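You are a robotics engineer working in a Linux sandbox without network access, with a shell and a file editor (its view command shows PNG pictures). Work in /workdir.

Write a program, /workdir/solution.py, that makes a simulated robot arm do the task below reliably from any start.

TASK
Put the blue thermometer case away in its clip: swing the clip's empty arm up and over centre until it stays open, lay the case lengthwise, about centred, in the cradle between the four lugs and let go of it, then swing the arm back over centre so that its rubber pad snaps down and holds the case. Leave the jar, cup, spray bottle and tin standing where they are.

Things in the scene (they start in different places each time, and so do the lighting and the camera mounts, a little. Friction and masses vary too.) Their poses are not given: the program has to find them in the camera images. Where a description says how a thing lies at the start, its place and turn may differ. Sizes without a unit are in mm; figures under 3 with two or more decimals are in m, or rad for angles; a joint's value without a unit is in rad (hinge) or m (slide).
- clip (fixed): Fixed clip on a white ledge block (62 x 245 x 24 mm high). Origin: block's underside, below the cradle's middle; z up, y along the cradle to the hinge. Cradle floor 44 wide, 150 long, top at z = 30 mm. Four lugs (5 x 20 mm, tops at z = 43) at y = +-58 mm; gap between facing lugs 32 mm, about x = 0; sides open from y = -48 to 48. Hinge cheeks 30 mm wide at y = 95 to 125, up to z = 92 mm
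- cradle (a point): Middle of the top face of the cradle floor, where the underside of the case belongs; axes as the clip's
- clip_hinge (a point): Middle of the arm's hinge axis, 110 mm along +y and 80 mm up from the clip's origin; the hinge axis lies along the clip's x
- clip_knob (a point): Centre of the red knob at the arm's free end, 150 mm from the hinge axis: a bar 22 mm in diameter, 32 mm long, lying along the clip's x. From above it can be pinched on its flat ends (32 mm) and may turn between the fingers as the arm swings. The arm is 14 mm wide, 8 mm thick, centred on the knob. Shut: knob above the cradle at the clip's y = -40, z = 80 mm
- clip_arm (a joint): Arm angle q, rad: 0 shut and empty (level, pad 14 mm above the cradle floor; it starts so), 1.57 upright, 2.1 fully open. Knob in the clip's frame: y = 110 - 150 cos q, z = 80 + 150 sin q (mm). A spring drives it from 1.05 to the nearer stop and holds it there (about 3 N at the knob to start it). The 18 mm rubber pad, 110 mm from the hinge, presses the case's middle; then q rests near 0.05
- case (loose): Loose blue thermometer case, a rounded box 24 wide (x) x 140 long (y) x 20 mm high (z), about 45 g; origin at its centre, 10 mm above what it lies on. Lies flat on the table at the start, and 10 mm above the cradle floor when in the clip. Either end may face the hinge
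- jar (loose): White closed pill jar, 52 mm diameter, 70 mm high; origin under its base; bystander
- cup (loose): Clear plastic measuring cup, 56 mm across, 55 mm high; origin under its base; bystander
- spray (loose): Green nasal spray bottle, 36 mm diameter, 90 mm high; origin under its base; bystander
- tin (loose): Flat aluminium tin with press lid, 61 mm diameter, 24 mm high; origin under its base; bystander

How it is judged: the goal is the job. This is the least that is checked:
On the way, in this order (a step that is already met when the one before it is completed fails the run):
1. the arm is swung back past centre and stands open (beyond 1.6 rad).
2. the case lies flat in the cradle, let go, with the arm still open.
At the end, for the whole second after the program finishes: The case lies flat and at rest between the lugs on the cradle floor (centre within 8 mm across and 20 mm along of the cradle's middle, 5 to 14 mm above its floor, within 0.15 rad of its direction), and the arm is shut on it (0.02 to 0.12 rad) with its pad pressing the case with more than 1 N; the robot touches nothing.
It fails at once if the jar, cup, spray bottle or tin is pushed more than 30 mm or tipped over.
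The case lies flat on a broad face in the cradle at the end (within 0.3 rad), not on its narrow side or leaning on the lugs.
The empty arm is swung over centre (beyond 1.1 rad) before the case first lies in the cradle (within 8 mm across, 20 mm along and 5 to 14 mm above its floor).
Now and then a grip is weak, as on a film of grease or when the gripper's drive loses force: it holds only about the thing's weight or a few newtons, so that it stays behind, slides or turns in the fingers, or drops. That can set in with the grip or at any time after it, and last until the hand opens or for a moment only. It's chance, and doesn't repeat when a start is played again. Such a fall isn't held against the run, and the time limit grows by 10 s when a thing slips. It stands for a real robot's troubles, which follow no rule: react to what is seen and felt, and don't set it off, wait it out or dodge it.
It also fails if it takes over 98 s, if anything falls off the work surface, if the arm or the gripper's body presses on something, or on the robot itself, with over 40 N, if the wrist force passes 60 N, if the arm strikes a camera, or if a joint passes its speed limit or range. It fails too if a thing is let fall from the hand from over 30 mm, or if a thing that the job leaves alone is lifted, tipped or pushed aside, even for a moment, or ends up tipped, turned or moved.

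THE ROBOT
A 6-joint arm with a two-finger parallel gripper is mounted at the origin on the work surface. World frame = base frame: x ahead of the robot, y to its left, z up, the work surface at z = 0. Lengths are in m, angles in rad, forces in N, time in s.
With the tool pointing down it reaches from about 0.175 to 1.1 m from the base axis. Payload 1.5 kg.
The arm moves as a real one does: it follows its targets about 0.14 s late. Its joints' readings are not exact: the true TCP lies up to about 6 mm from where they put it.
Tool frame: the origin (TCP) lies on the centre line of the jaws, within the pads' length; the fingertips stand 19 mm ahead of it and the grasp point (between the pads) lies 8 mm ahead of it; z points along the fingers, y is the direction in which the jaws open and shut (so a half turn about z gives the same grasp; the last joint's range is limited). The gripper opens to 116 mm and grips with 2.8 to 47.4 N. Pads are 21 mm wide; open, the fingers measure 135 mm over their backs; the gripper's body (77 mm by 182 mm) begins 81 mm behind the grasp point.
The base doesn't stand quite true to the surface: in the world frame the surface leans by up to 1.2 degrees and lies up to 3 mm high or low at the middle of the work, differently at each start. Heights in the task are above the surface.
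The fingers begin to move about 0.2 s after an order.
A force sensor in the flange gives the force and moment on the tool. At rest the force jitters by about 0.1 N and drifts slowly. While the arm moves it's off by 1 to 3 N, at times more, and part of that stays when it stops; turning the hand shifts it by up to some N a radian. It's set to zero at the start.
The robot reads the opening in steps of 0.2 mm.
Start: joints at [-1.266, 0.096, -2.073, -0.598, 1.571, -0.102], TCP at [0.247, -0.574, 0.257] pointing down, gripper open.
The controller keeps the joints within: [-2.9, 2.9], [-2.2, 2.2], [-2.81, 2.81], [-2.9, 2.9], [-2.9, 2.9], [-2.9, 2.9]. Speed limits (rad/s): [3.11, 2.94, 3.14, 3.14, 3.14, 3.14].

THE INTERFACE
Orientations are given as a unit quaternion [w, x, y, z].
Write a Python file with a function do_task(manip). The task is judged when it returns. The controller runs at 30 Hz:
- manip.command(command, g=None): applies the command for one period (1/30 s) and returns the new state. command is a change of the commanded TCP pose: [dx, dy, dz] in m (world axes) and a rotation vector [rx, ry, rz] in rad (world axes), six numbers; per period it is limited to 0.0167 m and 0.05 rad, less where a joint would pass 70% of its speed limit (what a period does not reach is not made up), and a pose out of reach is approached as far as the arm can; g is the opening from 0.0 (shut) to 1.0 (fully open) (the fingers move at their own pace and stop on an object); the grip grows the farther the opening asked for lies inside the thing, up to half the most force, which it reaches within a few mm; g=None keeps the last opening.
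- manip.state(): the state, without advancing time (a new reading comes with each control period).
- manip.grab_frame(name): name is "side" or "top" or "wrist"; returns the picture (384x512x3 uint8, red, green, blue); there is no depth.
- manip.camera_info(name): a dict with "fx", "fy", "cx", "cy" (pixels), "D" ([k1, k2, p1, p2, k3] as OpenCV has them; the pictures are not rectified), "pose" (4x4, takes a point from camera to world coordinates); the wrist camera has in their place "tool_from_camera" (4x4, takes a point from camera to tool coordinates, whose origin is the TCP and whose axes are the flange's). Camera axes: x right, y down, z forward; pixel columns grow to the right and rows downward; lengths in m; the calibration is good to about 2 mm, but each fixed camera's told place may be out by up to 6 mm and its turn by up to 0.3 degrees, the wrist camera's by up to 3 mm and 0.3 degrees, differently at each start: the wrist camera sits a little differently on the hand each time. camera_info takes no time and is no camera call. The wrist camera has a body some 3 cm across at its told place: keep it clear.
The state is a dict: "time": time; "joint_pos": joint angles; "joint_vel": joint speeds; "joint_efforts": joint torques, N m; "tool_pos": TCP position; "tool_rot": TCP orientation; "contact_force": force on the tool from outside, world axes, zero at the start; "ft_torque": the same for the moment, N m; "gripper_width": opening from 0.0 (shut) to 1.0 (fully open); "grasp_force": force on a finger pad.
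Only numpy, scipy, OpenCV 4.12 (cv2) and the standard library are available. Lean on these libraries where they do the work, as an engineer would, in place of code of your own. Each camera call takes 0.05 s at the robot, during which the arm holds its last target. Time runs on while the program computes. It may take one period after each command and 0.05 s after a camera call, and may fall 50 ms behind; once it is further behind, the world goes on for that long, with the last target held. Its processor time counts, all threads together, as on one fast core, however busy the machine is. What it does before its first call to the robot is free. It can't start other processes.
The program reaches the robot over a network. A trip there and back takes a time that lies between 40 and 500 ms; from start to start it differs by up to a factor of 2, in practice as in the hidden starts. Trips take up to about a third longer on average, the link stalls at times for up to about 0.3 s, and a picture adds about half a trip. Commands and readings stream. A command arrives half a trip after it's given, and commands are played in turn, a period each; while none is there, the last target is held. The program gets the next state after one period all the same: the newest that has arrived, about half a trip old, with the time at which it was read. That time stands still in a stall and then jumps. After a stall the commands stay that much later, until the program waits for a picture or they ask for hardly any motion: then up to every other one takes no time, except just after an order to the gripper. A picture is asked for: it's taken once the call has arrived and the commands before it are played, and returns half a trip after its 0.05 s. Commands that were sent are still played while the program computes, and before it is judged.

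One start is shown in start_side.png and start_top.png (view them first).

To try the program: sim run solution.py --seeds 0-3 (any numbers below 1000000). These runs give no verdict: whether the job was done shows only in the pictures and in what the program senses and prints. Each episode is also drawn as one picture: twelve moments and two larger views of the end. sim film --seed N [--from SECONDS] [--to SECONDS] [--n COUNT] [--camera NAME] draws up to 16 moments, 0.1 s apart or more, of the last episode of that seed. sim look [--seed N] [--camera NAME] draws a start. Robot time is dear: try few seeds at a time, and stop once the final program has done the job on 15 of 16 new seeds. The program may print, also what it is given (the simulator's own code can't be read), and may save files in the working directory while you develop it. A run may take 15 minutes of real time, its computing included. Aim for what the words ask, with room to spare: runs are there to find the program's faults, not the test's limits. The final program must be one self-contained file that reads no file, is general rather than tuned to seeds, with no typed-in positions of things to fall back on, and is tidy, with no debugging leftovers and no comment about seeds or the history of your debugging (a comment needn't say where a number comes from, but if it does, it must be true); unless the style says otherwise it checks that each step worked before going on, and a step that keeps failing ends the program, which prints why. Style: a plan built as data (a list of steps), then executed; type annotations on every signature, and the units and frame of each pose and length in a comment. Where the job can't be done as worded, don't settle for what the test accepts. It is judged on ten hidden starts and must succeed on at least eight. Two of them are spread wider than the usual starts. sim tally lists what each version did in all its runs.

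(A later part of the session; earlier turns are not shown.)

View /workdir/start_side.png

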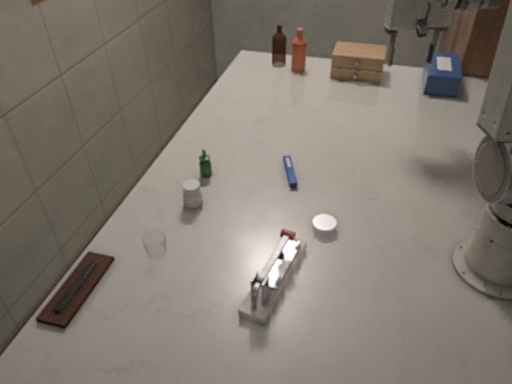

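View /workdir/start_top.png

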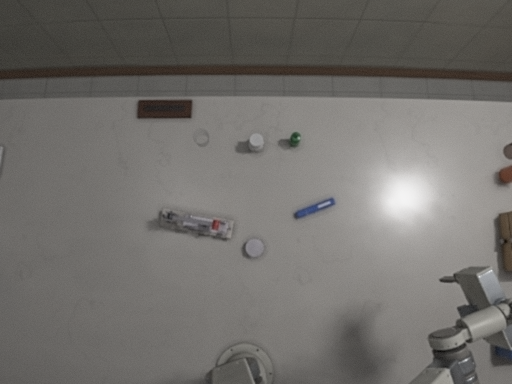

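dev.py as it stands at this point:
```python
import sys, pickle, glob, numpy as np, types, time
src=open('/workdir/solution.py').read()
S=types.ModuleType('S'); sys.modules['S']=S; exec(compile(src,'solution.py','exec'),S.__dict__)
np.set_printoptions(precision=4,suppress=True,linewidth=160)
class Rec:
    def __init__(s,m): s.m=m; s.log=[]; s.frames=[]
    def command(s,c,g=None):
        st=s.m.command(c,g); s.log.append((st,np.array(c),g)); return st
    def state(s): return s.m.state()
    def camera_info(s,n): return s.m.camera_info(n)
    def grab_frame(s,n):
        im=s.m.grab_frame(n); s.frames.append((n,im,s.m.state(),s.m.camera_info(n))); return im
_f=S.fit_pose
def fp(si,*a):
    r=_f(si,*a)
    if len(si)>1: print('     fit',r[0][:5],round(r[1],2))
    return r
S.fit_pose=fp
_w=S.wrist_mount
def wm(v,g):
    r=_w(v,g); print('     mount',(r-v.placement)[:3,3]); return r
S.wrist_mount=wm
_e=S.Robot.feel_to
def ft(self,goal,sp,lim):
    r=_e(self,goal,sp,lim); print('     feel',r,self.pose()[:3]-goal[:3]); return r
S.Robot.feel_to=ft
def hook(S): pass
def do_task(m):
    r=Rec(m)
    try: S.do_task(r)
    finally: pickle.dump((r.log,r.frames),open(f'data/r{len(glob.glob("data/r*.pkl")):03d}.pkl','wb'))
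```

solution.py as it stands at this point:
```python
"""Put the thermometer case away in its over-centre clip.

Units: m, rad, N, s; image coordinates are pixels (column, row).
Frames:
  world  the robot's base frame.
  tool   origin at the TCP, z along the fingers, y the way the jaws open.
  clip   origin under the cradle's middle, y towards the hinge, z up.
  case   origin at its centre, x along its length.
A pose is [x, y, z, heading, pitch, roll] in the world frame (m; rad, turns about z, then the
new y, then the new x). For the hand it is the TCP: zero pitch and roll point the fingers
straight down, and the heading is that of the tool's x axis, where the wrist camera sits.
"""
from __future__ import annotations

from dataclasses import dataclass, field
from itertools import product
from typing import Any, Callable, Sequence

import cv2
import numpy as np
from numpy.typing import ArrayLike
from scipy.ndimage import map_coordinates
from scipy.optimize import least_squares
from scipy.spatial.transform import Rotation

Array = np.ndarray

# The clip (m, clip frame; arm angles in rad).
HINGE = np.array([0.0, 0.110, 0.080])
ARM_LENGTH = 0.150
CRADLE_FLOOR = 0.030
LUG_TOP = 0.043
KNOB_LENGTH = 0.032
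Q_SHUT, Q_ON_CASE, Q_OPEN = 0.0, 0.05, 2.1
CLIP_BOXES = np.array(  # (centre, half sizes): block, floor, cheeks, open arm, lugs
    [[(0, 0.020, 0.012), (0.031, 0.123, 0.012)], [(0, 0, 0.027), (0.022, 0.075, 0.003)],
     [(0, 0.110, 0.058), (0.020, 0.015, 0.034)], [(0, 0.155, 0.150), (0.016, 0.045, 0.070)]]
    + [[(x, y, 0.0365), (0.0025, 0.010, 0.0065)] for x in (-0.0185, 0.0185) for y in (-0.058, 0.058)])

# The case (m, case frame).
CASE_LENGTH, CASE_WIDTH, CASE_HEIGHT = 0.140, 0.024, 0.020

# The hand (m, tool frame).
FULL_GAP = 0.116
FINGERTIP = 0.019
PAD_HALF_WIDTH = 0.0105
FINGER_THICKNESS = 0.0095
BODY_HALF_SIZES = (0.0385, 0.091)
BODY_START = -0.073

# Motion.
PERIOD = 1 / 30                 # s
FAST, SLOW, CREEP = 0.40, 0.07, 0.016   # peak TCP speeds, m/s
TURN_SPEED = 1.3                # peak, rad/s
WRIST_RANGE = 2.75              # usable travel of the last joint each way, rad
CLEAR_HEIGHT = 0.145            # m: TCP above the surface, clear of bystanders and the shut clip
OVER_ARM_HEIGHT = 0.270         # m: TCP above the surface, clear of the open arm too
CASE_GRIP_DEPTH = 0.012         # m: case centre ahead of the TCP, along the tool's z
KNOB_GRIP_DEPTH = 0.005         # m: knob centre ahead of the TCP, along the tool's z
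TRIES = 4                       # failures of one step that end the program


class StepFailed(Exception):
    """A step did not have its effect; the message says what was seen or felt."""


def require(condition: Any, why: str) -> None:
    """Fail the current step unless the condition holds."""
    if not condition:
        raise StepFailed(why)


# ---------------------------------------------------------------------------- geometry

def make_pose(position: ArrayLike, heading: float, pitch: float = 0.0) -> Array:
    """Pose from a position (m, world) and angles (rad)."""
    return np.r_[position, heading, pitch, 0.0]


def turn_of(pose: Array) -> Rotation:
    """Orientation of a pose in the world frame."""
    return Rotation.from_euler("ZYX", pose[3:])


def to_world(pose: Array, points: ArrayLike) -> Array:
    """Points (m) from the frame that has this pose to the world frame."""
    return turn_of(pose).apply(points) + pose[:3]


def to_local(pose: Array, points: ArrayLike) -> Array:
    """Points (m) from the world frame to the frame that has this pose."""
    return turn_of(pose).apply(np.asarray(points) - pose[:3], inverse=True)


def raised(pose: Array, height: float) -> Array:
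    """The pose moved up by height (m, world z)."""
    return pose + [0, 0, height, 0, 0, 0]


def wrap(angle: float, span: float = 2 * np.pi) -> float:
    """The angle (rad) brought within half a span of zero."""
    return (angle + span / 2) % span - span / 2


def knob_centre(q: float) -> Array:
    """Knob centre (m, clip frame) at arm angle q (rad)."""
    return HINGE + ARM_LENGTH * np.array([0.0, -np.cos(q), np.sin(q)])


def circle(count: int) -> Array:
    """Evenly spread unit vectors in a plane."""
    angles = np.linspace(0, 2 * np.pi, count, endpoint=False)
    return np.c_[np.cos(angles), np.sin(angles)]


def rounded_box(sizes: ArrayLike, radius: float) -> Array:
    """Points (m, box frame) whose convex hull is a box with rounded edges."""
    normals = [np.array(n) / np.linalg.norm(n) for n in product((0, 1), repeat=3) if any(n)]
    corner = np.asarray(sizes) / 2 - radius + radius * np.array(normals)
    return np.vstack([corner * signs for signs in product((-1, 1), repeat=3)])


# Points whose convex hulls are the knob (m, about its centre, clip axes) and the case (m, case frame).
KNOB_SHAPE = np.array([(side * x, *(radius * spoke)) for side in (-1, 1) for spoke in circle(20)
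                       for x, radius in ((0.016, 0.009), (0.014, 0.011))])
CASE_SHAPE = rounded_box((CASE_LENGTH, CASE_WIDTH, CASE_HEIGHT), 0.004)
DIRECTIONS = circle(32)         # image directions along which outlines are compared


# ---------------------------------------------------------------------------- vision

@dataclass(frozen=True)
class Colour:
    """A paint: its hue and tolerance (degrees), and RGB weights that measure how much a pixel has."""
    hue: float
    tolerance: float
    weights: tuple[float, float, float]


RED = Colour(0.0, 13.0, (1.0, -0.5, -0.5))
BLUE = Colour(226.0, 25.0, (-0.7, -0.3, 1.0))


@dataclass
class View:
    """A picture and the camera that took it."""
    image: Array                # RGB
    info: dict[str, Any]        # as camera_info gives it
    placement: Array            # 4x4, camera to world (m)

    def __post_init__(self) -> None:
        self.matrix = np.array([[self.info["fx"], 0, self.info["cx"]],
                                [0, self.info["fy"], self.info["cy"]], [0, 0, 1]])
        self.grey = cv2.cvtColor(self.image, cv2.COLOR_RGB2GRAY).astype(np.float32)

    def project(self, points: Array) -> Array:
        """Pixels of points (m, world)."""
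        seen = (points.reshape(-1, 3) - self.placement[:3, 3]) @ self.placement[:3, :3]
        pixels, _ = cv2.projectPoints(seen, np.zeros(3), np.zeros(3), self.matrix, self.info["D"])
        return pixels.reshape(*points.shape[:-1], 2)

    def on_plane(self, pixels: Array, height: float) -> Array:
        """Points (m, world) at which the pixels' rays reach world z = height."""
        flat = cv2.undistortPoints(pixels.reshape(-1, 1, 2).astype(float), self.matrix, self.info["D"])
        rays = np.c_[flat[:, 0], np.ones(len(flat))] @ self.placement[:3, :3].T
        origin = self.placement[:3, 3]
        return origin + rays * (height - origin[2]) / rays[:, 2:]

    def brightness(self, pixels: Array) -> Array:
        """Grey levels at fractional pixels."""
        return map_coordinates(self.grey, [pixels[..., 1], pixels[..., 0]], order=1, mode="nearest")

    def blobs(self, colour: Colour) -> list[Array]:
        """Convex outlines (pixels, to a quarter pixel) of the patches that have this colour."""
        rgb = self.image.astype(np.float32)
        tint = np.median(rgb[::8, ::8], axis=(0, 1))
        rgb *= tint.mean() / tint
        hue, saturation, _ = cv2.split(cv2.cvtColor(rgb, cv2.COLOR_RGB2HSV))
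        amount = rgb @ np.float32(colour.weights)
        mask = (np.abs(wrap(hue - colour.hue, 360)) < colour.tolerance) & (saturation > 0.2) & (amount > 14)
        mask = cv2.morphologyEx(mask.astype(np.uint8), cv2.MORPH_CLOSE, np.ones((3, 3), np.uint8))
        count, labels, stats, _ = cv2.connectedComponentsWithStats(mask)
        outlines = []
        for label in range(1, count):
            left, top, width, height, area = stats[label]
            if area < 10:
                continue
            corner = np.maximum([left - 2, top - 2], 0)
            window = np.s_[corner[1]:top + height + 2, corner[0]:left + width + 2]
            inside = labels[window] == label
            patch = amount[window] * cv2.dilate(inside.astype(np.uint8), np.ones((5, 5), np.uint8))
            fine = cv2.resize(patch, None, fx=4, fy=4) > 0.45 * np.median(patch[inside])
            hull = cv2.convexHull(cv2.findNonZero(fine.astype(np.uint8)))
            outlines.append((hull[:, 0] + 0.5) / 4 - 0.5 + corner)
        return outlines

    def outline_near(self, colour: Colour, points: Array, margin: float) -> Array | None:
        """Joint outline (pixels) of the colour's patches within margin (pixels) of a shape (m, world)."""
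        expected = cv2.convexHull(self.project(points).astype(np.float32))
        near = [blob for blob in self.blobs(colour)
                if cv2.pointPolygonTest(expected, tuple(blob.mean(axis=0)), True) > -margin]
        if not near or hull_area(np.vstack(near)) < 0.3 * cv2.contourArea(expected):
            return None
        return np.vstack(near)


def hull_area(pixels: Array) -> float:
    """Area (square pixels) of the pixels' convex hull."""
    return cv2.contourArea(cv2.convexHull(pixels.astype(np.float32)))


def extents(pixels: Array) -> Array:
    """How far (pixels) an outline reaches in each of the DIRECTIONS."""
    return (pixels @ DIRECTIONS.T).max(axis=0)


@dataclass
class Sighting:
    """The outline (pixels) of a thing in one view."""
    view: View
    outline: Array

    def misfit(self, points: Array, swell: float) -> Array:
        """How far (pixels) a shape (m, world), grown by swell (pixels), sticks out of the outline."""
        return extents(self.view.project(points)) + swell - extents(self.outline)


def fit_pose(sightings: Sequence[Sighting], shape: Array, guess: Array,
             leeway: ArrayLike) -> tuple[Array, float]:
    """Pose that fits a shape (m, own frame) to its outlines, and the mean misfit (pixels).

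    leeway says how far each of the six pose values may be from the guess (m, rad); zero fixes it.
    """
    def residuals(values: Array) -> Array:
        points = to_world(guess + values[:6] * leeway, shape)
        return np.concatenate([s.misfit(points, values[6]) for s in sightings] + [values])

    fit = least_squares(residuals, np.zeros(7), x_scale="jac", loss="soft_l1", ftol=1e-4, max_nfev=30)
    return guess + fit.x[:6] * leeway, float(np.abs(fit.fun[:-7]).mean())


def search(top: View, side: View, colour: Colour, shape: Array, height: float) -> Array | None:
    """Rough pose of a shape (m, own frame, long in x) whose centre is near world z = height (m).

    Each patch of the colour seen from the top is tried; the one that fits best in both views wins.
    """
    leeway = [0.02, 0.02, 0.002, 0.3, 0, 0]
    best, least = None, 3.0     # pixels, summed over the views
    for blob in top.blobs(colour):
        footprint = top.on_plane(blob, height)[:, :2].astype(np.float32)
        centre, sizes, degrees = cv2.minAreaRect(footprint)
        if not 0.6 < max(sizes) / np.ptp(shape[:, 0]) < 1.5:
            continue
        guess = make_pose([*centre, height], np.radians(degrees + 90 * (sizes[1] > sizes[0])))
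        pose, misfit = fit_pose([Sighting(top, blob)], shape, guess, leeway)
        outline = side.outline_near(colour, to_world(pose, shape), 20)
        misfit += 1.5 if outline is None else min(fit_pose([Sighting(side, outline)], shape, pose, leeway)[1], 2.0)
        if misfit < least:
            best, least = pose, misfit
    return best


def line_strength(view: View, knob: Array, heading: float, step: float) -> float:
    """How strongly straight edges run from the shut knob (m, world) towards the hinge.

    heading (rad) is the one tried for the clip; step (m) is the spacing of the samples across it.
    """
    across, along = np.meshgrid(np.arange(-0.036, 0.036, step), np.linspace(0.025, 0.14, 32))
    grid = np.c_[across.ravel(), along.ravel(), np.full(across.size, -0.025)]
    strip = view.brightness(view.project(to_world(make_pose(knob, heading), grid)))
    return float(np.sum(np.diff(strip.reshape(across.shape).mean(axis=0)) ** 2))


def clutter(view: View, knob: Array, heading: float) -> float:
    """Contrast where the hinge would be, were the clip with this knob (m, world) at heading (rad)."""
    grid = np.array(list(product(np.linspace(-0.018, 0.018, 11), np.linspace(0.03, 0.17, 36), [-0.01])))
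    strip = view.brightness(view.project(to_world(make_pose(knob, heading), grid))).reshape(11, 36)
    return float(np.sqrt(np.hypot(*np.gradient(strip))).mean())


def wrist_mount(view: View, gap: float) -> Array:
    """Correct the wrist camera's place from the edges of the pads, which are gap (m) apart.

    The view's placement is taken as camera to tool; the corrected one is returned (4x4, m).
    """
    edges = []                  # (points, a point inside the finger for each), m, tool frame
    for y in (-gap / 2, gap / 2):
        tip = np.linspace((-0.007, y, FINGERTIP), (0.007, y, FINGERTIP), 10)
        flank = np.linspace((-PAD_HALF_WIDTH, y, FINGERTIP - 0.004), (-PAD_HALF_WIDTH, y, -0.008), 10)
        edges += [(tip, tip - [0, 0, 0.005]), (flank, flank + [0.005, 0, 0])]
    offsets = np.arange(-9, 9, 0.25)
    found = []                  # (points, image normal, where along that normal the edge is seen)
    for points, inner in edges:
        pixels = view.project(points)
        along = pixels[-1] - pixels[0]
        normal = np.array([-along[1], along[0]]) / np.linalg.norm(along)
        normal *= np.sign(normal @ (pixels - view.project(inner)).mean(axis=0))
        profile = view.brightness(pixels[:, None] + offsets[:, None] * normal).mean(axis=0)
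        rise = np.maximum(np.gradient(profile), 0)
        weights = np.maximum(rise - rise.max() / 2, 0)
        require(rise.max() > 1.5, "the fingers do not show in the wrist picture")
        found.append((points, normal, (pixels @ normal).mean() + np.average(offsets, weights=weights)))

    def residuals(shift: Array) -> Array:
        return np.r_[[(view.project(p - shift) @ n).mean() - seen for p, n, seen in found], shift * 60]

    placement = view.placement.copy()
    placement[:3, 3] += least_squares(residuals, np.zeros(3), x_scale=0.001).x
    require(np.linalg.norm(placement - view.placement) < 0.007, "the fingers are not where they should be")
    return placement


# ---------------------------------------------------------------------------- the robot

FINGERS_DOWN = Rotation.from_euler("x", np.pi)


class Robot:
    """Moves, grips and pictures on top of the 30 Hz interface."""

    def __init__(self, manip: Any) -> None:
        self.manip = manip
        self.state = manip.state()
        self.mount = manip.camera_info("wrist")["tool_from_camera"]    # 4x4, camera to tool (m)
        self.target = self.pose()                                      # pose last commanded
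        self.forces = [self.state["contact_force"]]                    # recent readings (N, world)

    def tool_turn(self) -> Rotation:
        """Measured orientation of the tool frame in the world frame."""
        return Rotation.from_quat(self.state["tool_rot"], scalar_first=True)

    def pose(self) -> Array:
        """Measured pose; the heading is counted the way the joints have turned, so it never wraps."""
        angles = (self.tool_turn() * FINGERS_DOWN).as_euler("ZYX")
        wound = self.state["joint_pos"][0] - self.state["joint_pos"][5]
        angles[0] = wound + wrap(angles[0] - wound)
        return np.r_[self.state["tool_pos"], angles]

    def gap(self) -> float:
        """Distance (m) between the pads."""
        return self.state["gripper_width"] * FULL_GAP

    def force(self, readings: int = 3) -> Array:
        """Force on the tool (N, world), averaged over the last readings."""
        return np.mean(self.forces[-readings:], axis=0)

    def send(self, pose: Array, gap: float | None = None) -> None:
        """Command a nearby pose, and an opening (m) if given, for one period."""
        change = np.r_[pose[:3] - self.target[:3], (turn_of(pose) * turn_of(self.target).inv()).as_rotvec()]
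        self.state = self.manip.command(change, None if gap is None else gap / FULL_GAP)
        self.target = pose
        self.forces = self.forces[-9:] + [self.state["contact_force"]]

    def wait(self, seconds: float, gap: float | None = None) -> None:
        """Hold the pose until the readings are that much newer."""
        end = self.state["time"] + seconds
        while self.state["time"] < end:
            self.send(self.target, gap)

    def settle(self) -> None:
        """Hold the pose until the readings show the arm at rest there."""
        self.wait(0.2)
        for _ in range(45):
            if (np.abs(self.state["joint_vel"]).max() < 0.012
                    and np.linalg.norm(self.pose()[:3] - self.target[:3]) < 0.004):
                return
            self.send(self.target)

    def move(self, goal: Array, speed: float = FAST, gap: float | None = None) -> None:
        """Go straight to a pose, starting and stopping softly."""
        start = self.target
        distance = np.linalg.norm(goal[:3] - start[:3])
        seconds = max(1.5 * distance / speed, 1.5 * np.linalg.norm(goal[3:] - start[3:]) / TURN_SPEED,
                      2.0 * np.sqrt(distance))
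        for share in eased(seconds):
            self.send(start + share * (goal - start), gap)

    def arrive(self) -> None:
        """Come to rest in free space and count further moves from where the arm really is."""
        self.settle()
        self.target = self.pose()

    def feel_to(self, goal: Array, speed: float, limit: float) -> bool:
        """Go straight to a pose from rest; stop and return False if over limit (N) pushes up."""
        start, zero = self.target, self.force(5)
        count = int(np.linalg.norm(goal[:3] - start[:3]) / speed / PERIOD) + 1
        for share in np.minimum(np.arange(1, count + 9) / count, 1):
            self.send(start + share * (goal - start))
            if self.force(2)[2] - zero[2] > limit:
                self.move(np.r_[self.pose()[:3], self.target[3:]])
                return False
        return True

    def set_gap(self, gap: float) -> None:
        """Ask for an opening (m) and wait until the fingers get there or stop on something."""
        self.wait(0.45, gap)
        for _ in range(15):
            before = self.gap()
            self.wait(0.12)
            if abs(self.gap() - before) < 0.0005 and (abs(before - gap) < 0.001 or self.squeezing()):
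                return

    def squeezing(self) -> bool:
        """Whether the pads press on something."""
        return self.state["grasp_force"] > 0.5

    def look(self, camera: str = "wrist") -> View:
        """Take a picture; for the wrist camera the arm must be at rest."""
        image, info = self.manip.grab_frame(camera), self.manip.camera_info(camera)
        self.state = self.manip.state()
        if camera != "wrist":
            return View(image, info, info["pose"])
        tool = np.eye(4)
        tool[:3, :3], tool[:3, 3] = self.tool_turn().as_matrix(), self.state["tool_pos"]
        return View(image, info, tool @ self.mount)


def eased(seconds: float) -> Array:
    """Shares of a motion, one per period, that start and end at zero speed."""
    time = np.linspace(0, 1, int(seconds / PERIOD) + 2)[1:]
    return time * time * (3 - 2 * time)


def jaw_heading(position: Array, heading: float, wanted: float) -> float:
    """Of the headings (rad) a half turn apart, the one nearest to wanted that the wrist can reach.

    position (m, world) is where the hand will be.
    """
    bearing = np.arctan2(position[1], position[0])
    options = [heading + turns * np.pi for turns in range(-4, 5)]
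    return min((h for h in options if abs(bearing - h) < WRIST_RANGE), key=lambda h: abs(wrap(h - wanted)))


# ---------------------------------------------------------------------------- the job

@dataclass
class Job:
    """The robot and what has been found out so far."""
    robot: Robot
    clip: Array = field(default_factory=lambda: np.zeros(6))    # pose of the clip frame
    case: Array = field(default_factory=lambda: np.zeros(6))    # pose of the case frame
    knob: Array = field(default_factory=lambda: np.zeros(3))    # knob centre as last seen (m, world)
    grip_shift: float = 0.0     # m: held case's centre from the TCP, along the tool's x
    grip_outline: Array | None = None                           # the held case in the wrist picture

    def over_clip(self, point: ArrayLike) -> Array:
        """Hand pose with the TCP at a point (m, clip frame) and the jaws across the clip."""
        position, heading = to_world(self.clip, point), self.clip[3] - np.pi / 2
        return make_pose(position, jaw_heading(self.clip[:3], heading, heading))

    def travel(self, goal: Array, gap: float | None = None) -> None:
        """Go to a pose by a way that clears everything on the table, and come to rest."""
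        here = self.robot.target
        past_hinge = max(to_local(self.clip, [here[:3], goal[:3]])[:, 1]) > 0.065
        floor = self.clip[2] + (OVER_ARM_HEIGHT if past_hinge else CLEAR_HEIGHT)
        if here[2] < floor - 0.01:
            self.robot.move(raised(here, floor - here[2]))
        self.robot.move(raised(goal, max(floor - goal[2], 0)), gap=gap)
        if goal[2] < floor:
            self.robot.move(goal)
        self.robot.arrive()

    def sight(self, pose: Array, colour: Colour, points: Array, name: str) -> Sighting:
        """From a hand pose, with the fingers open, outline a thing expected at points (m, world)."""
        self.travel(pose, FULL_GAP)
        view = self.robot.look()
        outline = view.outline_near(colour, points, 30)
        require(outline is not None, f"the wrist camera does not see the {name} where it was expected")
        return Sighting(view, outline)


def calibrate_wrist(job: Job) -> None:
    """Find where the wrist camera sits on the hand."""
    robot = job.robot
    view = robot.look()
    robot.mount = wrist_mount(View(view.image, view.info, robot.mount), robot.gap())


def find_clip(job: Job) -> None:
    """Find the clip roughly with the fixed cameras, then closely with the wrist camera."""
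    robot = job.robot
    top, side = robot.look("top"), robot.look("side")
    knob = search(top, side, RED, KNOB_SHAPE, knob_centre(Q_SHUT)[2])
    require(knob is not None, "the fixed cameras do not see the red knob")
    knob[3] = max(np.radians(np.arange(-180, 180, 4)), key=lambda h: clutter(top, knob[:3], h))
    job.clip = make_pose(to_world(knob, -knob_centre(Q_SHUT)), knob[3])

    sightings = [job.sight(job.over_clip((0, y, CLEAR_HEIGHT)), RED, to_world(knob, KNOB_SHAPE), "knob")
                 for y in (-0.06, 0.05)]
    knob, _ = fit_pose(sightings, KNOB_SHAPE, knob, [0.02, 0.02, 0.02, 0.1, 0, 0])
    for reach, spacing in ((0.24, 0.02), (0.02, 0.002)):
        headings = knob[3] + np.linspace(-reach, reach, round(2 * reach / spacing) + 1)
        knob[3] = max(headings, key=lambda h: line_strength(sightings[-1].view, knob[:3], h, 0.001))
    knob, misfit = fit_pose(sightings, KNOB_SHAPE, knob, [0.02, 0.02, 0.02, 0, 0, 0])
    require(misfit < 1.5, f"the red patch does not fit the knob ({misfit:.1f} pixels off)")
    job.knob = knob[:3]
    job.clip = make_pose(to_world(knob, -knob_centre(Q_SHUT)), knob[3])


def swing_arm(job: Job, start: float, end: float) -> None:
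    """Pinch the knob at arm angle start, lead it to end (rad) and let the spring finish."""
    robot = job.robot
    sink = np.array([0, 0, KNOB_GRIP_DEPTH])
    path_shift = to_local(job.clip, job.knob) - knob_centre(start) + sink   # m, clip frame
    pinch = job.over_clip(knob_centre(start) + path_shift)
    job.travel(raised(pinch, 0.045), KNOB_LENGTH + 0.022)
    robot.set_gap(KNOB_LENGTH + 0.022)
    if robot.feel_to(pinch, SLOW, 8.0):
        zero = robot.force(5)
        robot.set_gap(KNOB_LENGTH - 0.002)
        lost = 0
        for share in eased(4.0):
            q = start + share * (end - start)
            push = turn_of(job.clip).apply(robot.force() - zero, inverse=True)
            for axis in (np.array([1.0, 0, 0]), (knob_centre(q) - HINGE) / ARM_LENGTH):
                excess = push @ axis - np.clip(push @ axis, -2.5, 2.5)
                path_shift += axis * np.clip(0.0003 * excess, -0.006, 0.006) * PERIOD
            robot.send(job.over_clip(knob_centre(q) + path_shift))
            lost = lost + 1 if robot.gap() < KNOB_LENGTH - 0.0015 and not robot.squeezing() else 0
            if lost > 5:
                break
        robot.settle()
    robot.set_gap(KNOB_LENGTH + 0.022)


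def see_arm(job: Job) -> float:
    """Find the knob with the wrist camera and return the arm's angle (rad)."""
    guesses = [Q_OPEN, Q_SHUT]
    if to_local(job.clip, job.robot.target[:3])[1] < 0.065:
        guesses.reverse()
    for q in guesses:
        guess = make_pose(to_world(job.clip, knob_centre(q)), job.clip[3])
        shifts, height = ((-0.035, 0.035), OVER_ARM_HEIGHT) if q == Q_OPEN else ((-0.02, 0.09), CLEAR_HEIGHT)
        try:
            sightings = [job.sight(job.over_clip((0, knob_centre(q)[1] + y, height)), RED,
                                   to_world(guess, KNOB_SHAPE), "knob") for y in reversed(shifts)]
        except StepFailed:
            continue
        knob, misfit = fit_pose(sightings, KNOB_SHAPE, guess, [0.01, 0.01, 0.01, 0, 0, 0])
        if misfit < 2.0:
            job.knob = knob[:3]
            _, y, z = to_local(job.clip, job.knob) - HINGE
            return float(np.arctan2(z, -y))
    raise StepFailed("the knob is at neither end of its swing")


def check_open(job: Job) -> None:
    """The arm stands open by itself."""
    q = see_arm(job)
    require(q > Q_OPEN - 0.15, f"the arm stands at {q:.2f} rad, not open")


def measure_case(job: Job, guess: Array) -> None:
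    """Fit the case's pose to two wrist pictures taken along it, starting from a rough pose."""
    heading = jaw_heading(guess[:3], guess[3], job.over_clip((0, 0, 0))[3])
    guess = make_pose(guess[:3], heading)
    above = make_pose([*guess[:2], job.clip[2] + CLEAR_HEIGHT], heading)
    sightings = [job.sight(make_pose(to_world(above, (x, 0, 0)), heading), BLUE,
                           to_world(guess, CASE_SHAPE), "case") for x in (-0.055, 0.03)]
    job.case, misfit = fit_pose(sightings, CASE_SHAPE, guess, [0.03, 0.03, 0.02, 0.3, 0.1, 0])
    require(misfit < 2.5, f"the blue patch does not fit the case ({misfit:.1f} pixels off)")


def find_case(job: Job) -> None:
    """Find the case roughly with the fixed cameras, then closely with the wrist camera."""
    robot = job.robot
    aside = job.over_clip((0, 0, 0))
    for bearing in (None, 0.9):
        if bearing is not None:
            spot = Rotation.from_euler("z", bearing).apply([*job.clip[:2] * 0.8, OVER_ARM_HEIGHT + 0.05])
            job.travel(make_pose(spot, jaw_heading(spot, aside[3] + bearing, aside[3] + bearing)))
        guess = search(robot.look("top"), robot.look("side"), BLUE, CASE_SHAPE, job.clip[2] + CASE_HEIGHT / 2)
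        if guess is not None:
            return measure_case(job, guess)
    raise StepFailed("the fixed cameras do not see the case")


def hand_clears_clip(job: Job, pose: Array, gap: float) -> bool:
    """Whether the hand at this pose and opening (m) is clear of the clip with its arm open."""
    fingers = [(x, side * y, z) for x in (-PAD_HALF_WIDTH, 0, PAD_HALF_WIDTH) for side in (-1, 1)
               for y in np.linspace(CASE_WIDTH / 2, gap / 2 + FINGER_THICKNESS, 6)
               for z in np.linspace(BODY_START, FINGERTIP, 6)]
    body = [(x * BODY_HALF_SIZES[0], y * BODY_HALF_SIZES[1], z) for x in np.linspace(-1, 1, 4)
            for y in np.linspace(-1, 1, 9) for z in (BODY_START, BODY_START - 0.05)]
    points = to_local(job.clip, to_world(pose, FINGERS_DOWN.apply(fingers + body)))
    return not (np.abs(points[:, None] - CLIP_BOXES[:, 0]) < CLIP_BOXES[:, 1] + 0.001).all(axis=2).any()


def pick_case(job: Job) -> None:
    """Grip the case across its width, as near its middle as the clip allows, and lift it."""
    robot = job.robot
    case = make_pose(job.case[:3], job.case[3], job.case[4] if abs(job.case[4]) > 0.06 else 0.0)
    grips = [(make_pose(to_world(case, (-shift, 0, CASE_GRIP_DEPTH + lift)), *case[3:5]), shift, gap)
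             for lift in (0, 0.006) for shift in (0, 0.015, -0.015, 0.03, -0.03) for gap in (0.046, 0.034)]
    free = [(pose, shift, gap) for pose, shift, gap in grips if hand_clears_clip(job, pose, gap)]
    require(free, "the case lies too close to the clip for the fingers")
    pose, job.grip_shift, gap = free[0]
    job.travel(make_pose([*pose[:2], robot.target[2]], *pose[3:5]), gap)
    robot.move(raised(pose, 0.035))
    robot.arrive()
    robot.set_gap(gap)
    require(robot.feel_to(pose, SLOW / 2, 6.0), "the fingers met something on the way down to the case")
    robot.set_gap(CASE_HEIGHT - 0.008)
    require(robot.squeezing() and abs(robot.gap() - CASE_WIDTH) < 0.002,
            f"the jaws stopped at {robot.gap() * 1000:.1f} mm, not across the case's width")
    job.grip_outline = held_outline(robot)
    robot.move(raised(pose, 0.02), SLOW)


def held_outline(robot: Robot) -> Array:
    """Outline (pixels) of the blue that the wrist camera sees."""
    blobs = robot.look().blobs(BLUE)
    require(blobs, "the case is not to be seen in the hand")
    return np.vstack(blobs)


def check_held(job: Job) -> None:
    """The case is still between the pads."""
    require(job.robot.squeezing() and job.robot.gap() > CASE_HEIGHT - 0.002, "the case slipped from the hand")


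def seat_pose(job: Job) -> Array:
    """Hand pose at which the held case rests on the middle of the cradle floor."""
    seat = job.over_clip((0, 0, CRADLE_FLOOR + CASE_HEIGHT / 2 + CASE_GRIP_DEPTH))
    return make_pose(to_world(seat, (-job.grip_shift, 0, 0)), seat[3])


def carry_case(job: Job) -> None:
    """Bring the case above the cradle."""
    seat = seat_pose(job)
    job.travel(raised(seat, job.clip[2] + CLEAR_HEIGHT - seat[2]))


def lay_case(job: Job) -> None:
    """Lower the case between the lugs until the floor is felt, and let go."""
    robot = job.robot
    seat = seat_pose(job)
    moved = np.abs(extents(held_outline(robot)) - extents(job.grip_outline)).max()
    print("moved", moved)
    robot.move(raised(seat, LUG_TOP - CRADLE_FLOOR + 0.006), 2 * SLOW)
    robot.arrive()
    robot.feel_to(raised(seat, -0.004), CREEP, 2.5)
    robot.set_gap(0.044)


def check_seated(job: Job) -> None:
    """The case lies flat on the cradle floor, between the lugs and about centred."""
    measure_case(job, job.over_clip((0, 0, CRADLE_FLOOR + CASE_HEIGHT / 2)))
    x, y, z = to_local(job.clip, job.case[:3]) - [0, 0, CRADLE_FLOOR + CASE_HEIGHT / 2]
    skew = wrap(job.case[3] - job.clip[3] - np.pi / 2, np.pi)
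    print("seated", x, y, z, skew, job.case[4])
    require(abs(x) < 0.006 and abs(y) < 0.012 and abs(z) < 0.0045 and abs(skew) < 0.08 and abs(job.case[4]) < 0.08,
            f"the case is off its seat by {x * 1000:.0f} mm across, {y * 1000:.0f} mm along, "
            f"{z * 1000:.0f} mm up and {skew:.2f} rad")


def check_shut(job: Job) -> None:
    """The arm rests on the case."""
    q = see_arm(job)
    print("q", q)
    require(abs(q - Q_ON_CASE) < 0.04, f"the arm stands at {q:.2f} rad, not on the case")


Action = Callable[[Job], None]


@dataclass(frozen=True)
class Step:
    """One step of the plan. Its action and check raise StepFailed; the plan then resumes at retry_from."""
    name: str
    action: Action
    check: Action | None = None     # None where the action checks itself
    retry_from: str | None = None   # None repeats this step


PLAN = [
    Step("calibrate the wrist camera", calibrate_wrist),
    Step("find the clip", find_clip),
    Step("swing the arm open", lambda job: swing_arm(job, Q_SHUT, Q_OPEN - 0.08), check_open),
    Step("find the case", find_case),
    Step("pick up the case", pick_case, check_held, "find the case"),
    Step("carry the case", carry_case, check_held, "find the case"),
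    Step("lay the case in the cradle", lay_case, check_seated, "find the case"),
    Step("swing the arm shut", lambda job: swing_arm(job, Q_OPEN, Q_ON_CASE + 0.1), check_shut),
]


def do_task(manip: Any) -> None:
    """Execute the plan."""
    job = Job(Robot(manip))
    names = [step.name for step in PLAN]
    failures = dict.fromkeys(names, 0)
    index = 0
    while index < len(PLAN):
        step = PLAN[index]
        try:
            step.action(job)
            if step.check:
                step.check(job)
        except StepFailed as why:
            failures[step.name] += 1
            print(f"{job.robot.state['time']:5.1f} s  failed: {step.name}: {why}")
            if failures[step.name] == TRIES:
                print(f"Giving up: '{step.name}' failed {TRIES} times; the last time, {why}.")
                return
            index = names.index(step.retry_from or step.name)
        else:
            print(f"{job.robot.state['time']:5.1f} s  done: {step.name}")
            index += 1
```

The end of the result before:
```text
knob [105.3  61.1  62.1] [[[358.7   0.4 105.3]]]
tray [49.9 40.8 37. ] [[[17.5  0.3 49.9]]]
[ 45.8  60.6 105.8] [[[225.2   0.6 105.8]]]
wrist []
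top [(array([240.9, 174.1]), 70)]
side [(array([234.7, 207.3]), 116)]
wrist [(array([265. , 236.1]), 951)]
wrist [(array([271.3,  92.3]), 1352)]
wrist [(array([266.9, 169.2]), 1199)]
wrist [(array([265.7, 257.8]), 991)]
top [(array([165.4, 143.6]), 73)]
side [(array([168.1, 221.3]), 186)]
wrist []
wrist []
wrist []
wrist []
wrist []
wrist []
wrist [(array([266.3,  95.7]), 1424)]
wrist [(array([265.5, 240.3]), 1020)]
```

```bash
cd /workdir; python3 - <<'E'
s=open('solution.py').read()
def rep(a,b,n=1):
    global s
    assert s.count(a)==n,(a,s.count(a)); s=s.replace(a,b)
rep("RED = Colour(0.0, 13.0, (1.0, -0.5, -0.5))","RED = Colour(0.0, 11.0, (1.0, -1.0, 0.0))")
rep("FAST, SLOW, CREEP = 0.40, 0.07, 0.016   # peak TCP speeds, m/s",
"FAST, SLOW = 0.40, 0.10         # peak TCP speeds in free space, m/s\nFEEL, TOUCH = 0.013, 0.005      # TCP speeds where contact is possible and where it is expected, m/s")
rep("CASE_GRIP_DEPTH = 0.012 ","CASE_GRIP_DEPTH = 0.013 ")
rep("leeway = [0.02, 0.02, 0.002, 0.3, 0, 0]","leeway = [0.02, 0.02, 0.004, 0.3, 0, 0]")
a=s.index("    def feel_to("); b=s.index("    def set_gap(")
s=s[:a]+'''    def lower(self, goal: Array, speed: float, limit: float, zero: Array) -> bool:
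        """Go straight down to a pose; stop and return False if pushed back with over limit (N).

        zero is the force reading (N, world) of the free hand.
        """
        height = max(self.target[2] - goal[2], 0.0)
        count = int(height / speed / PERIOD) + 1
        for share in np.minimum(np.arange(1, count + 9) / count, 1):
            self.send(raised(goal, (1 - share) * height))
            if self.force(2)[2] - zero[2] > limit:
                self.send(raised(goal, self.pose()[2] - goal[2]))
                return False
        return True

'''+s[b:]
rep('''        self.wait(0.45, gap)
        for _ in range(15):
            before = self.gap()
            self.wait(0.12)
            if abs(self.gap() - before) < 0.0005 and (abs(before - gap) < 0.001 or self.squeezing()):
                return

    def squeezing(self) -> bool:
        """Whether the pads press on something."""
        return self.state["grasp_force"] > 0.5
''','''        start, end = self.gap(), self.state["time"] + 2.0
        self.send(self.target, gap)
        while abs(self.gap() - gap) > 0.001 and self.state["time"] < end:
            before = self.gap()
            self.wait(0.1)
            if abs(before - start) > 0.001 and abs(self.gap() - before) < 0.0003:
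                return
''')
rep("        self.forces = [self","        self.park = self.pose()                                        # start pose, clear of the work\n        self.forces = [self")
a=s.index("@dataclass\nclass Job"); 
s=s[:a]+'''@dataclass
class Job:
    """The robot and what has been found out so far."""
    robot: Robot
    clip: Array = field(default_factory=lambda: np.zeros(6))    # pose of the clip frame
    knob: Array = field(default_factory=lambda: np.zeros(3))    # knob centre as last seen (m, world)
    case: Array = field(default_factory=lambda: np.zeros(6))    # pose of the case frame as last seen
    free_spot: Array | None = None      # pose in which the case first lay on the table
    grip_shift: float = 0.0             # held case's centre from the TCP (m, along the tool's x)
    grip_outline: Array | None = None   # the case in the wrist picture when it was gripped (pixels)

    def arm_angle(self) -> float:
        """Angle (rad) of the clip's arm as last seen."""
        _, y, z = to_local(self.clip, self.knob) - HINGE
        return float(np.arctan2(z, -y))

    def over_clip(self, point: ArrayLike) -> Array:
        """Hand pose with the TCP at a point (m, clip frame) and the jaws across the clip."""
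        heading = self.clip[3] - np.pi / 2
        return make_pose(to_world(self.clip, point), jaw_heading(self.clip[:3], heading, heading))

    def holding(self, case: Array) -> Array:
        """Hand pose that puts the held case in the given pose."""
        return make_pose(to_world(case, (-self.grip_shift, 0, CASE_GRIP_DEPTH)), *case[3:5])

    def seat(self) -> Array:
        """Pose of the case when it lies on the middle of the cradle floor."""
        return self.over_clip((0, 0, CRADLE_FLOOR + CASE_HEIGHT / 2))

    def travel(self, goal: Array, gap: float | None = None) -> None:
        """Go to a pose over everything on the table, setting the opening (m) once up, and rest."""
        here = self.robot.target
        past_hinge = max(to_local(self.clip, [here[:3], goal[:3]])[:, 1]) > CHEEKS_NEAR
        floor = self.clip[2] + (OVER_ARM_HEIGHT if past_hinge else CLEAR_HEIGHT)
        if here[2] < floor - 0.01:
            self.robot.move(raised(here, floor - here[2]))
        self.robot.move(raised(goal, max(floor - goal[2], 0)), gap=gap)
        if gap is not None and goal[2] < floor - 0.01:
            self.robot.set_gap(gap)
        self.robot.move(goal)
        self.robot.arrive()

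    def look_from(self, pose: Array) -> View:
        """Wrist picture from a hand pose, with the fingers open."""
        self.travel(pose, FULL_GAP)
        self.robot.set_gap(FULL_GAP)
        return self.robot.look()

    def sight(self, pose: Array, colour: Colour, points: Array, name: str) -> Sighting:
        """From a hand pose, outline a thing that is expected at points (m, world)."""
        view = self.look_from(pose)
        outline = view.outline_near(colour, points, 30)
        require(outline is not None, f"the wrist camera does not see the {name} where it was expected")
        return Sighting(view, outline)


def calibrate_wrist(job: Job) -> None:
    """Find where the wrist camera sits on the hand."""
    robot = job.robot
    view = robot.look()
    robot.mount = wrist_mount(View(view.image, view.info, robot.mount), robot.gap())


def find_clip(job: Job) -> None:
    """Find the clip roughly with the fixed cameras, then closely with the wrist camera."""
    robot = job.robot
    if np.linalg.norm(robot.target - robot.park) > 0.05:
        job.travel(robot.park)
    top, side = robot.look("top"), robot.look("side")
    knob = search(top, side, RED, KNOB_SHAPE, knob_centre(Q_SHUT)[2])
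    require(knob is not None, "the fixed cameras do not see the red knob")
    knob[3] = max(np.radians(np.arange(-180, 180, 4)), key=lambda h: clutter(top, knob[:3], h))
    job.clip = make_pose(to_world(knob, -knob_centre(Q_SHUT)), knob[3])

    sightings = [job.sight(job.over_clip((0, y, CLEAR_HEIGHT)), RED, to_world(knob, KNOB_SHAPE), "knob")
                 for y in (-0.06, 0.05)]
    knob, _ = fit_pose(sightings, KNOB_SHAPE, knob, [0.02, 0.02, 0.02, 0.1, 0, 0])
    by_knob = knob[3]
    for offsets in (np.arange(-0.24, 0.24, 0.01), np.arange(-0.012, 0.012, 0.001)):
        knob[3] = max(knob[3] + offsets, key=lambda h: line_strength(sightings[-1].view, knob[:3], h))
    require(abs(knob[3] - by_knob) < 0.15, "the clip's edges do not run square to its knob")
    knob, misfit = fit_pose(sightings, KNOB_SHAPE, knob, [0.02, 0.02, 0.02, 0, 0, 0])
    require(misfit < 1.5, f"the red patch does not fit the knob ({misfit:.1f} pixels off)")
    job.knob = knob[:3]
    job.clip = make_pose(to_world(knob, -knob_centre(Q_SHUT)), knob[3])


def swing_arm(job: Job, stop: float) -> None:
    """Pinch the knob, lead it towards the stop (arm angle, rad) and let the spring finish.

    The hand yields to forces across the knob's arc, and lets go if it loses the knob or meets
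    a hard force; the step's check then sees where the arm has gone.
    """
    robot, start = job.robot, job.arm_angle()
    end = stop - np.sign(stop - start) * SNAP_ANGLE
    wide = KNOB_LENGTH + 0.020          # opening that passes over the knob (m)
    path_shift = to_local(job.clip, job.knob) - knob_centre(start) + [0, 0, KNOB_GRIP_DEPTH]   # m, clip frame
    pinch = job.over_clip(knob_centre(start) + path_shift)
    job.travel(raised(pinch, 0.045), wide)
    robot.set_gap(wide)
    robot.move(pinch, SLOW)
    robot.settle()
    zero = robot.force(5)
    robot.set_gap(KNOB_LENGTH - 0.003)
    for share in eased(4.0):
        q = start + share * (end - start)
        push = turn_of(job.clip).apply(robot.force() - zero, inverse=True)     # N, clip frame
        if abs(robot.gap() - KNOB_LENGTH) > 0.002 or np.linalg.norm(push) > 35:
            print(f"Let go of the knob at about {q:.2f} rad: it slipped or jammed.")
            break
        for axis in (np.array([1.0, 0, 0]), (knob_centre(q) - HINGE) / ARM_LENGTH):
            excess = push @ axis - np.clip(push @ axis, -2.0, 2.0)
            path_shift += axis * YIELD * excess * PERIOD
        robot.send(job.over_clip(knob_centre(q) + path_shift))
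    robot.set_gap(wide)
    robot.settle()


def see_arm(job: Job) -> float:
    """Find the knob with the wrist camera at either end of its swing; return the arm's angle (rad)."""
    # (arm angle, the TCP's y for the two pictures, its z): rad; m, clip frame. The nearer end comes first.
    ends = [(Q_OPEN, (0.21, 0.14), OVER_ARM_HEIGHT), (Q_SHUT, (-0.05, 0.05), CLEAR_HEIGHT)]
    if to_local(job.clip, job.robot.target[:3])[1] < CHEEKS_NEAR:
        ends.reverse()
    for q, stations, height in ends:
        guess = make_pose(to_world(job.clip, knob_centre(q)), job.clip[3])
        try:
            sightings = [job.sight(job.over_clip((0, y, height)), RED, to_world(guess, KNOB_SHAPE), "knob")
                         for y in stations]
        except StepFailed:
            continue
        knob, misfit = fit_pose(sightings, KNOB_SHAPE, guess, [0.01, 0.01, 0.01, 0, 0, 0])
        if misfit < 2.0:
            job.knob = knob[:3]
            return job.arm_angle()
    raise StepFailed("the knob is at neither end of its swing")


def open_arm(job: Job) -> None:
    """Swing the arm open, unless it was last seen open."""
    if job.arm_angle() < Q_CENTRE:
        swing_arm(job, Q_OPEN)


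def check_open(job: Job) -> None:
    """The arm stands open by itself."""
    q = see_arm(job)
    require(q > Q_OPEN - 0.15, f"the arm stands at {q:.2f} rad, not open")


def shut_arm(job: Job) -> None:
    """Swing the arm down on the case."""
    swing_arm(job, Q_ON_CASE)


def check_shut(job: Job) -> None:
    """The arm has come back over centre."""
    q = see_arm(job)
    require(q < Q_CENTRE, f"the arm stands at {q:.2f} rad, still open")


def confirm_clamped(job: Job) -> None:
    """The arm rests at the angle it has with the flat case under its pad."""
    q = job.arm_angle()
    require(abs(q - Q_ON_CASE) < 0.03, f"the arm rests at {q:.3f} rad, not on the case")
    print(f"The arm rests on the case at {q:.3f} rad.")


def measure_case(job: Job, guess: Array) -> None:
    """Fit the case's pose to two wrist pictures taken along it, starting from a rough pose."""
    heading = jaw_heading(guess[:3], guess[3], job.seat()[3])
    guess = make_pose(guess[:3], heading)
    above = make_pose([*guess[:2], job.clip[2] + CLEAR_HEIGHT], heading)
    stations = [make_pose(to_world(above, (x, 0, 0)), heading) for x in (0.03, -0.05)]
    if max(to_local(job.clip, [pose[:3] for pose in stations])[:, 1]) > CHEEKS_NEAR:
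        stations = [raised(pose, OVER_ARM_HEIGHT - CLEAR_HEIGHT) for pose in stations]
    sightings = [job.sight(pose, BLUE, to_world(guess, CASE_SHAPE), "case") for pose in stations]
    job.case, misfit = fit_pose(sightings, CASE_SHAPE, guess, [0.03, 0.03, 0.02, 0.3, 0.1, 0])
    require(misfit < 2.5, f"the blue patch does not fit the case ({misfit:.1f} pixels off)")


def find_case(job: Job) -> None:
    """Find the case roughly, taking the arm out of the cameras' way if need be, then closely."""
    robot, height = job.robot, job.clip[2] + CASE_HEIGHT / 2
    side = robot.look("side")
    guess = search(robot.look("top"), side, BLUE, CASE_SHAPE, height)
    if guess is None:
        here = robot.target
        view = job.look_from(make_pose([*here[:2], max(here[2], job.clip[2] + CLEAR_HEIGHT)], here[3]))
        guess = search(view, side, BLUE, CASE_SHAPE, height)
    if guess is None:
        job.travel(robot.park)
        guess = search(robot.look("top"), robot.look("side"), BLUE, CASE_SHAPE, height)
    require(guess is not None, "no camera sees the case")
    measure_case(job, guess)
    if job.free_spot is None:
        job.free_spot = make_pose(job.case[:3], job.case[3])


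def hand_clears_clip(job: Job, pose: Array, gap: float) -> bool:
    """Whether the hand at this pose and opening (m) is clear of the clip with its arm open."""
    fingers = [(x, side * y, z) for x in (-PAD_HALF_WIDTH, 0, PAD_HALF_WIDTH) for side in (-1, 1)
               for y in np.linspace(CASE_WIDTH / 2, gap / 2 + FINGER_THICKNESS, 6)
               for z in np.linspace(BODY_START, FINGERTIP, 6)]
    body = [(x * BODY_HALF_SIZES[0], y * BODY_HALF_SIZES[1], z) for x in np.linspace(-1, 1, 4)
            for y in np.linspace(-1, 1, 9) for z in (BODY_START, BODY_START - 0.05)]
    points = to_local(job.clip, to_world(pose, FINGERS_DOWN.apply(fingers + body)))
    return not (np.abs(points[:, None] - CLIP_BOXES[:, 0]) < CLIP_BOXES[:, 1] + 0.001).all(axis=2).any()


def pick_case(job: Job) -> None:
    """Grip the case across its width, as near its middle as the clip allows, and lift it."""
    robot = job.robot
    case = make_pose(job.case[:3], job.case[3], job.case[4] if abs(job.case[4]) > 0.06 else 0.0)
    for lift, job.grip_shift, gap in product((0, 0.005), (0, 0.015, -0.015, 0.03, -0.03), (0.042, 0.032)):
        grip = raised(job.holding(case), lift)
        if hand_clears_clip(job, grip, gap):
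            break
    else:
        raise StepFailed("the case lies too close to the clip for the fingers")
    job.travel(raised(grip, 0.023), gap)
    reached = robot.lower(grip, FEEL, 5.0, robot.force(5))
    if not reached:
        robot.move(raised(robot.target, 0.002))
    require(reached or robot.target[2] - grip[2] < 0.009, "the fingers met something beside the case")
    robot.set_gap(CASE_HEIGHT - 0.008)
    width = robot.gap()
    if abs(width - CASE_HEIGHT) < 0.0015:
        tip_case_over(job)
        raise StepFailed("the case stood on its narrow side and had to be tipped over")
    if abs(width - CASE_WIDTH) > 0.0025:
        robot.set_gap(gap)
        raise StepFailed(f"the jaws stopped at {width * 1000:.1f} mm, not across the case's width")
    job.grip_outline = held_outline(job)
    robot.move(raised(robot.target, 0.025), SLOW)
    robot.settle()


def tip_case_over(job: Job) -> None:
    """Stand the case, held on its narrow side, where there is room, and push it over with one finger."""
    robot, wide = job.robot, 0.070      # opening that leaves the case room to fall (m)
    spot = raised(job.holding(job.free_spot), (CASE_WIDTH - CASE_HEIGHT) / 2)
    job.travel(raised(spot, 0.010))
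    robot.lower(raised(spot, -0.002), TOUCH * 2, 3.0, robot.force(5))
    robot.set_gap(wide)
    # Fingertip places (m): sideways from the case's near face, and up from the table.
    for sideways, up in ((-0.003, 0.012), (0.020, 0.026)):
        offset = (0, (wide - CASE_HEIGHT) / 2 + sideways, up + FINGERTIP - CASE_HEIGHT / 2)
        robot.move(make_pose(to_world(job.free_spot, offset), spot[3]), SLOW / 2)


def held_outline(job: Job) -> Array | None:
    """Outline (pixels) of the held case in a new wrist picture, if it shows."""
    hand = job.robot.target
    case = make_pose(to_world(hand, (job.grip_shift, 0, -CASE_GRIP_DEPTH)), *hand[3:5])
    return job.robot.look().outline_near(BLUE, to_world(case, CASE_SHAPE), 10)


def check_held(job: Job) -> None:
    """The case is still between the pads."""
    require(job.robot.gap() > CASE_HEIGHT - 0.004, "the case slipped from the hand")


def carry_case(job: Job) -> None:
    """Bring the case above the cradle."""
    hand = job.holding(job.seat())
    job.travel(raised(hand, job.clip[2] + CLEAR_HEIGHT - hand[2]))


def lay_case(job: Job) -> None:
    """Lower the case between the lugs until it is felt to rest, and let go.

    A case that has slid or turned in the fingers hangs lower, so it is felt for from higher up
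    and pressed a little harder, which turns it level again.
    """
    robot, hand = job.robot, job.holding(job.seat())
    outlines = (job.grip_outline, held_outline(job))
    check_held(job)
    shifted = any(o is None for o in outlines) or np.abs(extents(outlines[0]) - extents(outlines[1])).max() > 3
    if shifted:
        print("The case has shifted in the fingers; lowering it with care.")
    height, limit = (0.060, 8.0) if shifted else (LUG_TOP - CRADLE_FLOOR + 0.006, 4.0)     # m, N
    robot.move(raised(hand, height), 2 * SLOW)
    robot.arrive()
    check_held(job)
    zero = robot.force(5)
    if robot.lower(raised(hand, 0.004), FEEL, limit, zero):
        robot.lower(raised(hand, -0.003), TOUCH, limit / 2, zero)
    robot.set_gap(CASE_WIDTH + 0.016)


def check_seated(job: Job) -> None:
    """The case lies flat on the cradle floor, between the lugs and about centred."""
    seat = job.seat()
    measure_case(job, seat)
    along, across, up = to_local(seat, job.case[:3])
    skew = max(abs(wrap(job.case[3] - seat[3], np.pi)), abs(job.case[4]))
    where = (f"{across * 1000:.1f} mm across, {along * 1000:.1f} mm along, {up * 1000:.1f} mm up "
             f"and {skew:.3f} rad from its seat")
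    require(abs(across) < 0.006 and abs(along) < 0.012 and abs(up) < 0.004 and skew < 0.08, f"the case is {where}")
    print(f"The case lies {where}.")


# ---------------------------------------------------------------------------- the plan

@dataclass(frozen=True)
class Step:
    """One step. If its action or its check raises StepFailed, the plan resumes at retry_from."""
    name: str
    action: Callable[[Job], None]
    check: Callable[[Job], None] | None = None      # None where the action checks itself
    retry_from: str | None = None                   # None repeats this step


PLAN = [
    Step("calibrate the wrist camera", calibrate_wrist),
    Step("find the clip", find_clip),
    Step("swing the arm open", open_arm, check_open),
    Step("find the case", find_case),
    Step("pick up the case", pick_case, check_held, retry_from="find the case"),
    Step("carry the case", carry_case, check_held, retry_from="find the case"),
    Step("lay the case in the cradle", lay_case, check_seated, retry_from="find the case"),
    Step("swing the arm shut", shut_arm, check_shut),
    Step("confirm the case is clamped", confirm_clamped, retry_from="swing the arm open"),
]


'''+s[s.index("def do_task"):]
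rep("Q_SHUT, Q_ON_CASE, Q_OPEN = 0.0, 0.05, 2.1","Q_SHUT, Q_ON_CASE, Q_CENTRE, Q_OPEN = 0.0, 0.05, 1.05, 2.1")
rep("TRIES = 4  ","""CHEEKS_NEAR = 0.065             # m, clip y: with the TCP beyond this, the hand could meet the open arm
SNAP_ANGLE = 0.18               # rad: the last part of a swing, left to the spring
YIELD = 0.0002                  # m/s per N: how the hand gives way while it leads the knob
TRIES = 4  """)
rep("def line_strength(view: View, knob: Array, heading: float, step: float)","def line_strength(view: View, knob: Array, heading: float)")
rep('''    """How strongly straight edges run from the shut knob (m, world) towards the hinge.

    heading (rad) is the one tried for the clip; step (m) is the spacing of the samples across it.
    """''','''    """How strongly straight edges run along a clip at heading (rad) with this shut knob (m, world)."""''')
rep("np.arange(-0.036, 0.036, step)","np.arange(-0.036, 0.036, 0.0007)")
rep('''        distance = np.linalg.norm(goal[:3] - start[:3])
''','''        distance = np.linalg.norm(goal[:3] - start[:3])
''')
open('solution.py','w').write(s)
d=open('dev.py').read()
d=d.replace("S.Robot.feel_to","S.Robot.lower").replace("goal,sp,lim","goal,sp,lim,z")
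open('dev.py','w').write(d)
E
sim run dev.py --seeds 0,1,3,4
```

```text
seed 0: ran (54.1 s, 0.26 s of it while the program computed)
  peaks (forces smoothed over 0.04 s; joint_speed as a share of its limit): {'wrist_N': 21.42, 'joint_speed': 0.41}
  printed:
         mount [ 0.0008 -0.0011  0.0021]
      0.1 s  done: calibrate the wrist camera
         fit [ 0.5641 -0.0645  0.0853 -0.3638  0.    ] 0.4
         fit [ 0.5641 -0.0645  0.0852 -0.3478  0.    ] 0.42
      4.8 s  done: find the clip
         fit [ 0.6383  0.1475  0.2184 -0.3478  0.    ] 0.39
     16.0 s  done: swing the arm open
         fit [ 0.5311 -0.2987  0.0124 -3.1948 -0.0271] 0.23
     20.9 s  done: find the case
         feel True [ 0.0003 -0.0005  0.0022]
     27.1 s  done: pick up the case
     29.9 s  done: carry the case
    The case has shifted in the fingers; lowering it with care.
         feel True [-0.0005 -0.0001  0.0021]
         feel True [-0.0005 -0.0002  0.0005]
         fit [ 0.5776 -0.0267  0.0456 -1.9181 -0.0402] 0.28
    The case lies -0.2 mm across, -0.1 mm along, 0.4 mm up and 0.040 rad from its seat.
     41.0 s  done: lay the case in the cradle
         fit [ 0.5638 -0.0643  0.0934 -0.3478  0.    ] 0.39
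     52.7 s  done: swing the arm shut
    The arm rests on the case at 0.055 rad.
     52.7 s  done: confirm the case is clamped
seed 1: ran (52.21 s, 0.24 s of it while the program computed)
  peaks (forces smoothed over 0.04 s; joint_speed as a share of its limit): {'wrist_N': 31.14, 'joint_speed': 0.28}
  printed:
         mount [0.0005 0.0018 0.0016]
      0.1 s  done: calibrate the wrist camera
         fit [0.6392 0.0845 0.0819 0.2838 0.    ] 0.47
         fit [0.6392 0.0845 0.0818 0.3168 0.    ] 0.53
      5.5 s  done: find the clip
         fit [0.5706 0.3002 0.2124 0.3168 0.    ] 0.53
     16.8 s  done: swing the arm open
         fit [ 0.4885 -0.3456  0.015  -1.0346 -0.0494] 0.43
     22.3 s  done: find the case
         feel True [-0.0019  0.0018 -0.0013]
     28.3 s  done: pick up the case
     31.2 s  done: carry the case
         feel True [-0.001  -0.0001 -0.0004]
         feel False [-0.0006 -0.0001  0.0031]
         fit [ 0.6268  0.1217  0.0424 -1.2553 -0.0612] 0.22
    The case lies -0.2 mm across, 0.8 mm along, 0.6 mm up and 0.061 rad from its seat.
     38.7 s  done: lay the case in the cradle
         fit [0.6391 0.0847 0.0902 0.3168 0.    ] 0.38
     50.8 s  done: swing the arm shut
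    The arm rests on the case at 0.056 rad.
     50.8 s  done: confirm the case is clamped
seed 3: ran (47.96 s, 0.27 s of it while the program computed)
  peaks (forces smoothed over 0.04 s; joint_speed as a share of its limit): {'wrist_N': 37.83, 'joint_speed': 0.34}
  printed:
         mount [-0.0009 -0.0003  0.0028]
      0.1 s  done: calibrate the wrist camera
         fit [ 0.6248 -0.0946  0.0816  0.0394  0.    ] 0.35
         fit [ 0.6248 -0.0946  0.0815  0.0574  0.    ] 0.38
      4.5 s  done: find the clip
    Let go of the knob at about 1.86 rad: it slipped or jammed.
         fit [0.6087 0.1312 0.2121 0.0574 0.    ] 0.42
     14.9 s  done: swing the arm open
         fit [ 0.4243 -0.351   0.0062 -1.1543 -0.0371] 0.27
     19.8 s  done: find the case
         feel True [-0.0008  0.001  -0.0008]
     25.7 s  done: pick up the case
     28.1 s  done: carry the case
         feel True [-0.0011  0.0002 -0.0004]
         feel False [-0.0009  0.0001  0.0034]
         fit [ 0.6223 -0.0549  0.0411 -1.5109 -0.0456] 0.3
    The case lies -0.2 mm across, 0.3 mm along, -0.5 mm up and 0.046 rad from its seat.
     35.1 s  done: lay the case in the cradle
         fit [ 0.6245 -0.0945  0.0904  0.0574  0.    ] 0.4
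     46.6 s  done: swing the arm shut
    The arm rests on the case at 0.059 rad.
     46.6 s  done: confirm the case is clamped
seed 4: ran (50.32 s, 0.24 s of it while the program computed)
  peaks (forces smoothed over 0.04 s; joint_speed as a share of its limit): {'wrist_N': 18.78, 'joint_speed': 0.47}
  printed:
         mount [-0.0013 -0.0004 -0.0012]
      0.1 s  done: calibrate the wrist camera
         fit [ 0.5322  0.1113  0.0853 -0.302   0.    ] 0.43
         fit [ 0.5322  0.1113  0.0852 -0.291   0.    ] 0.43
      5.4 s  done: find the clip
         fit [ 0.5982  0.3286  0.2143 -0.291   0.    ] 0.37
     16.3 s  done: swing the arm open
         fit [ 0.5612 -0.1515  0.0163 -1.2507 -0.0456] 0.41
     21.0 s  done: find the case
         feel True [-0.0026  0.0014 -0.0017]
     26.9 s  done: pick up the case
     29.3 s  done: carry the case
         feel True [-0.0013  0.0002 -0.0005]
         feel False [-0.0015 -0.0004  0.0024]
         fit [ 0.542   0.1479  0.043  -1.8572 -0.0052] 0.28
    The case lies -1.1 mm across, 2.1 mm along, -2.3 mm up and 0.005 rad from its seat.
     36.8 s  done: lay the case in the cradle
         fit [ 0.5326  0.1116  0.0932 -0.291   0.    ] 0.56
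     48.9 s  done: swing the arm shut
    The arm rests on the case at 0.053 rad.
     48.9 s  done: confirm the case is clamped
seed 0 drawn, picture: /workdir/pics/film_9_0.png
seed 1 drawn, picture: /workdir/pics/film_9_1.png
seed 3 drawn, picture: /workdir/pics/film_9_3.png
seed 4 drawn, picture: /workdir/pics/film_9_4.png
4 run
```

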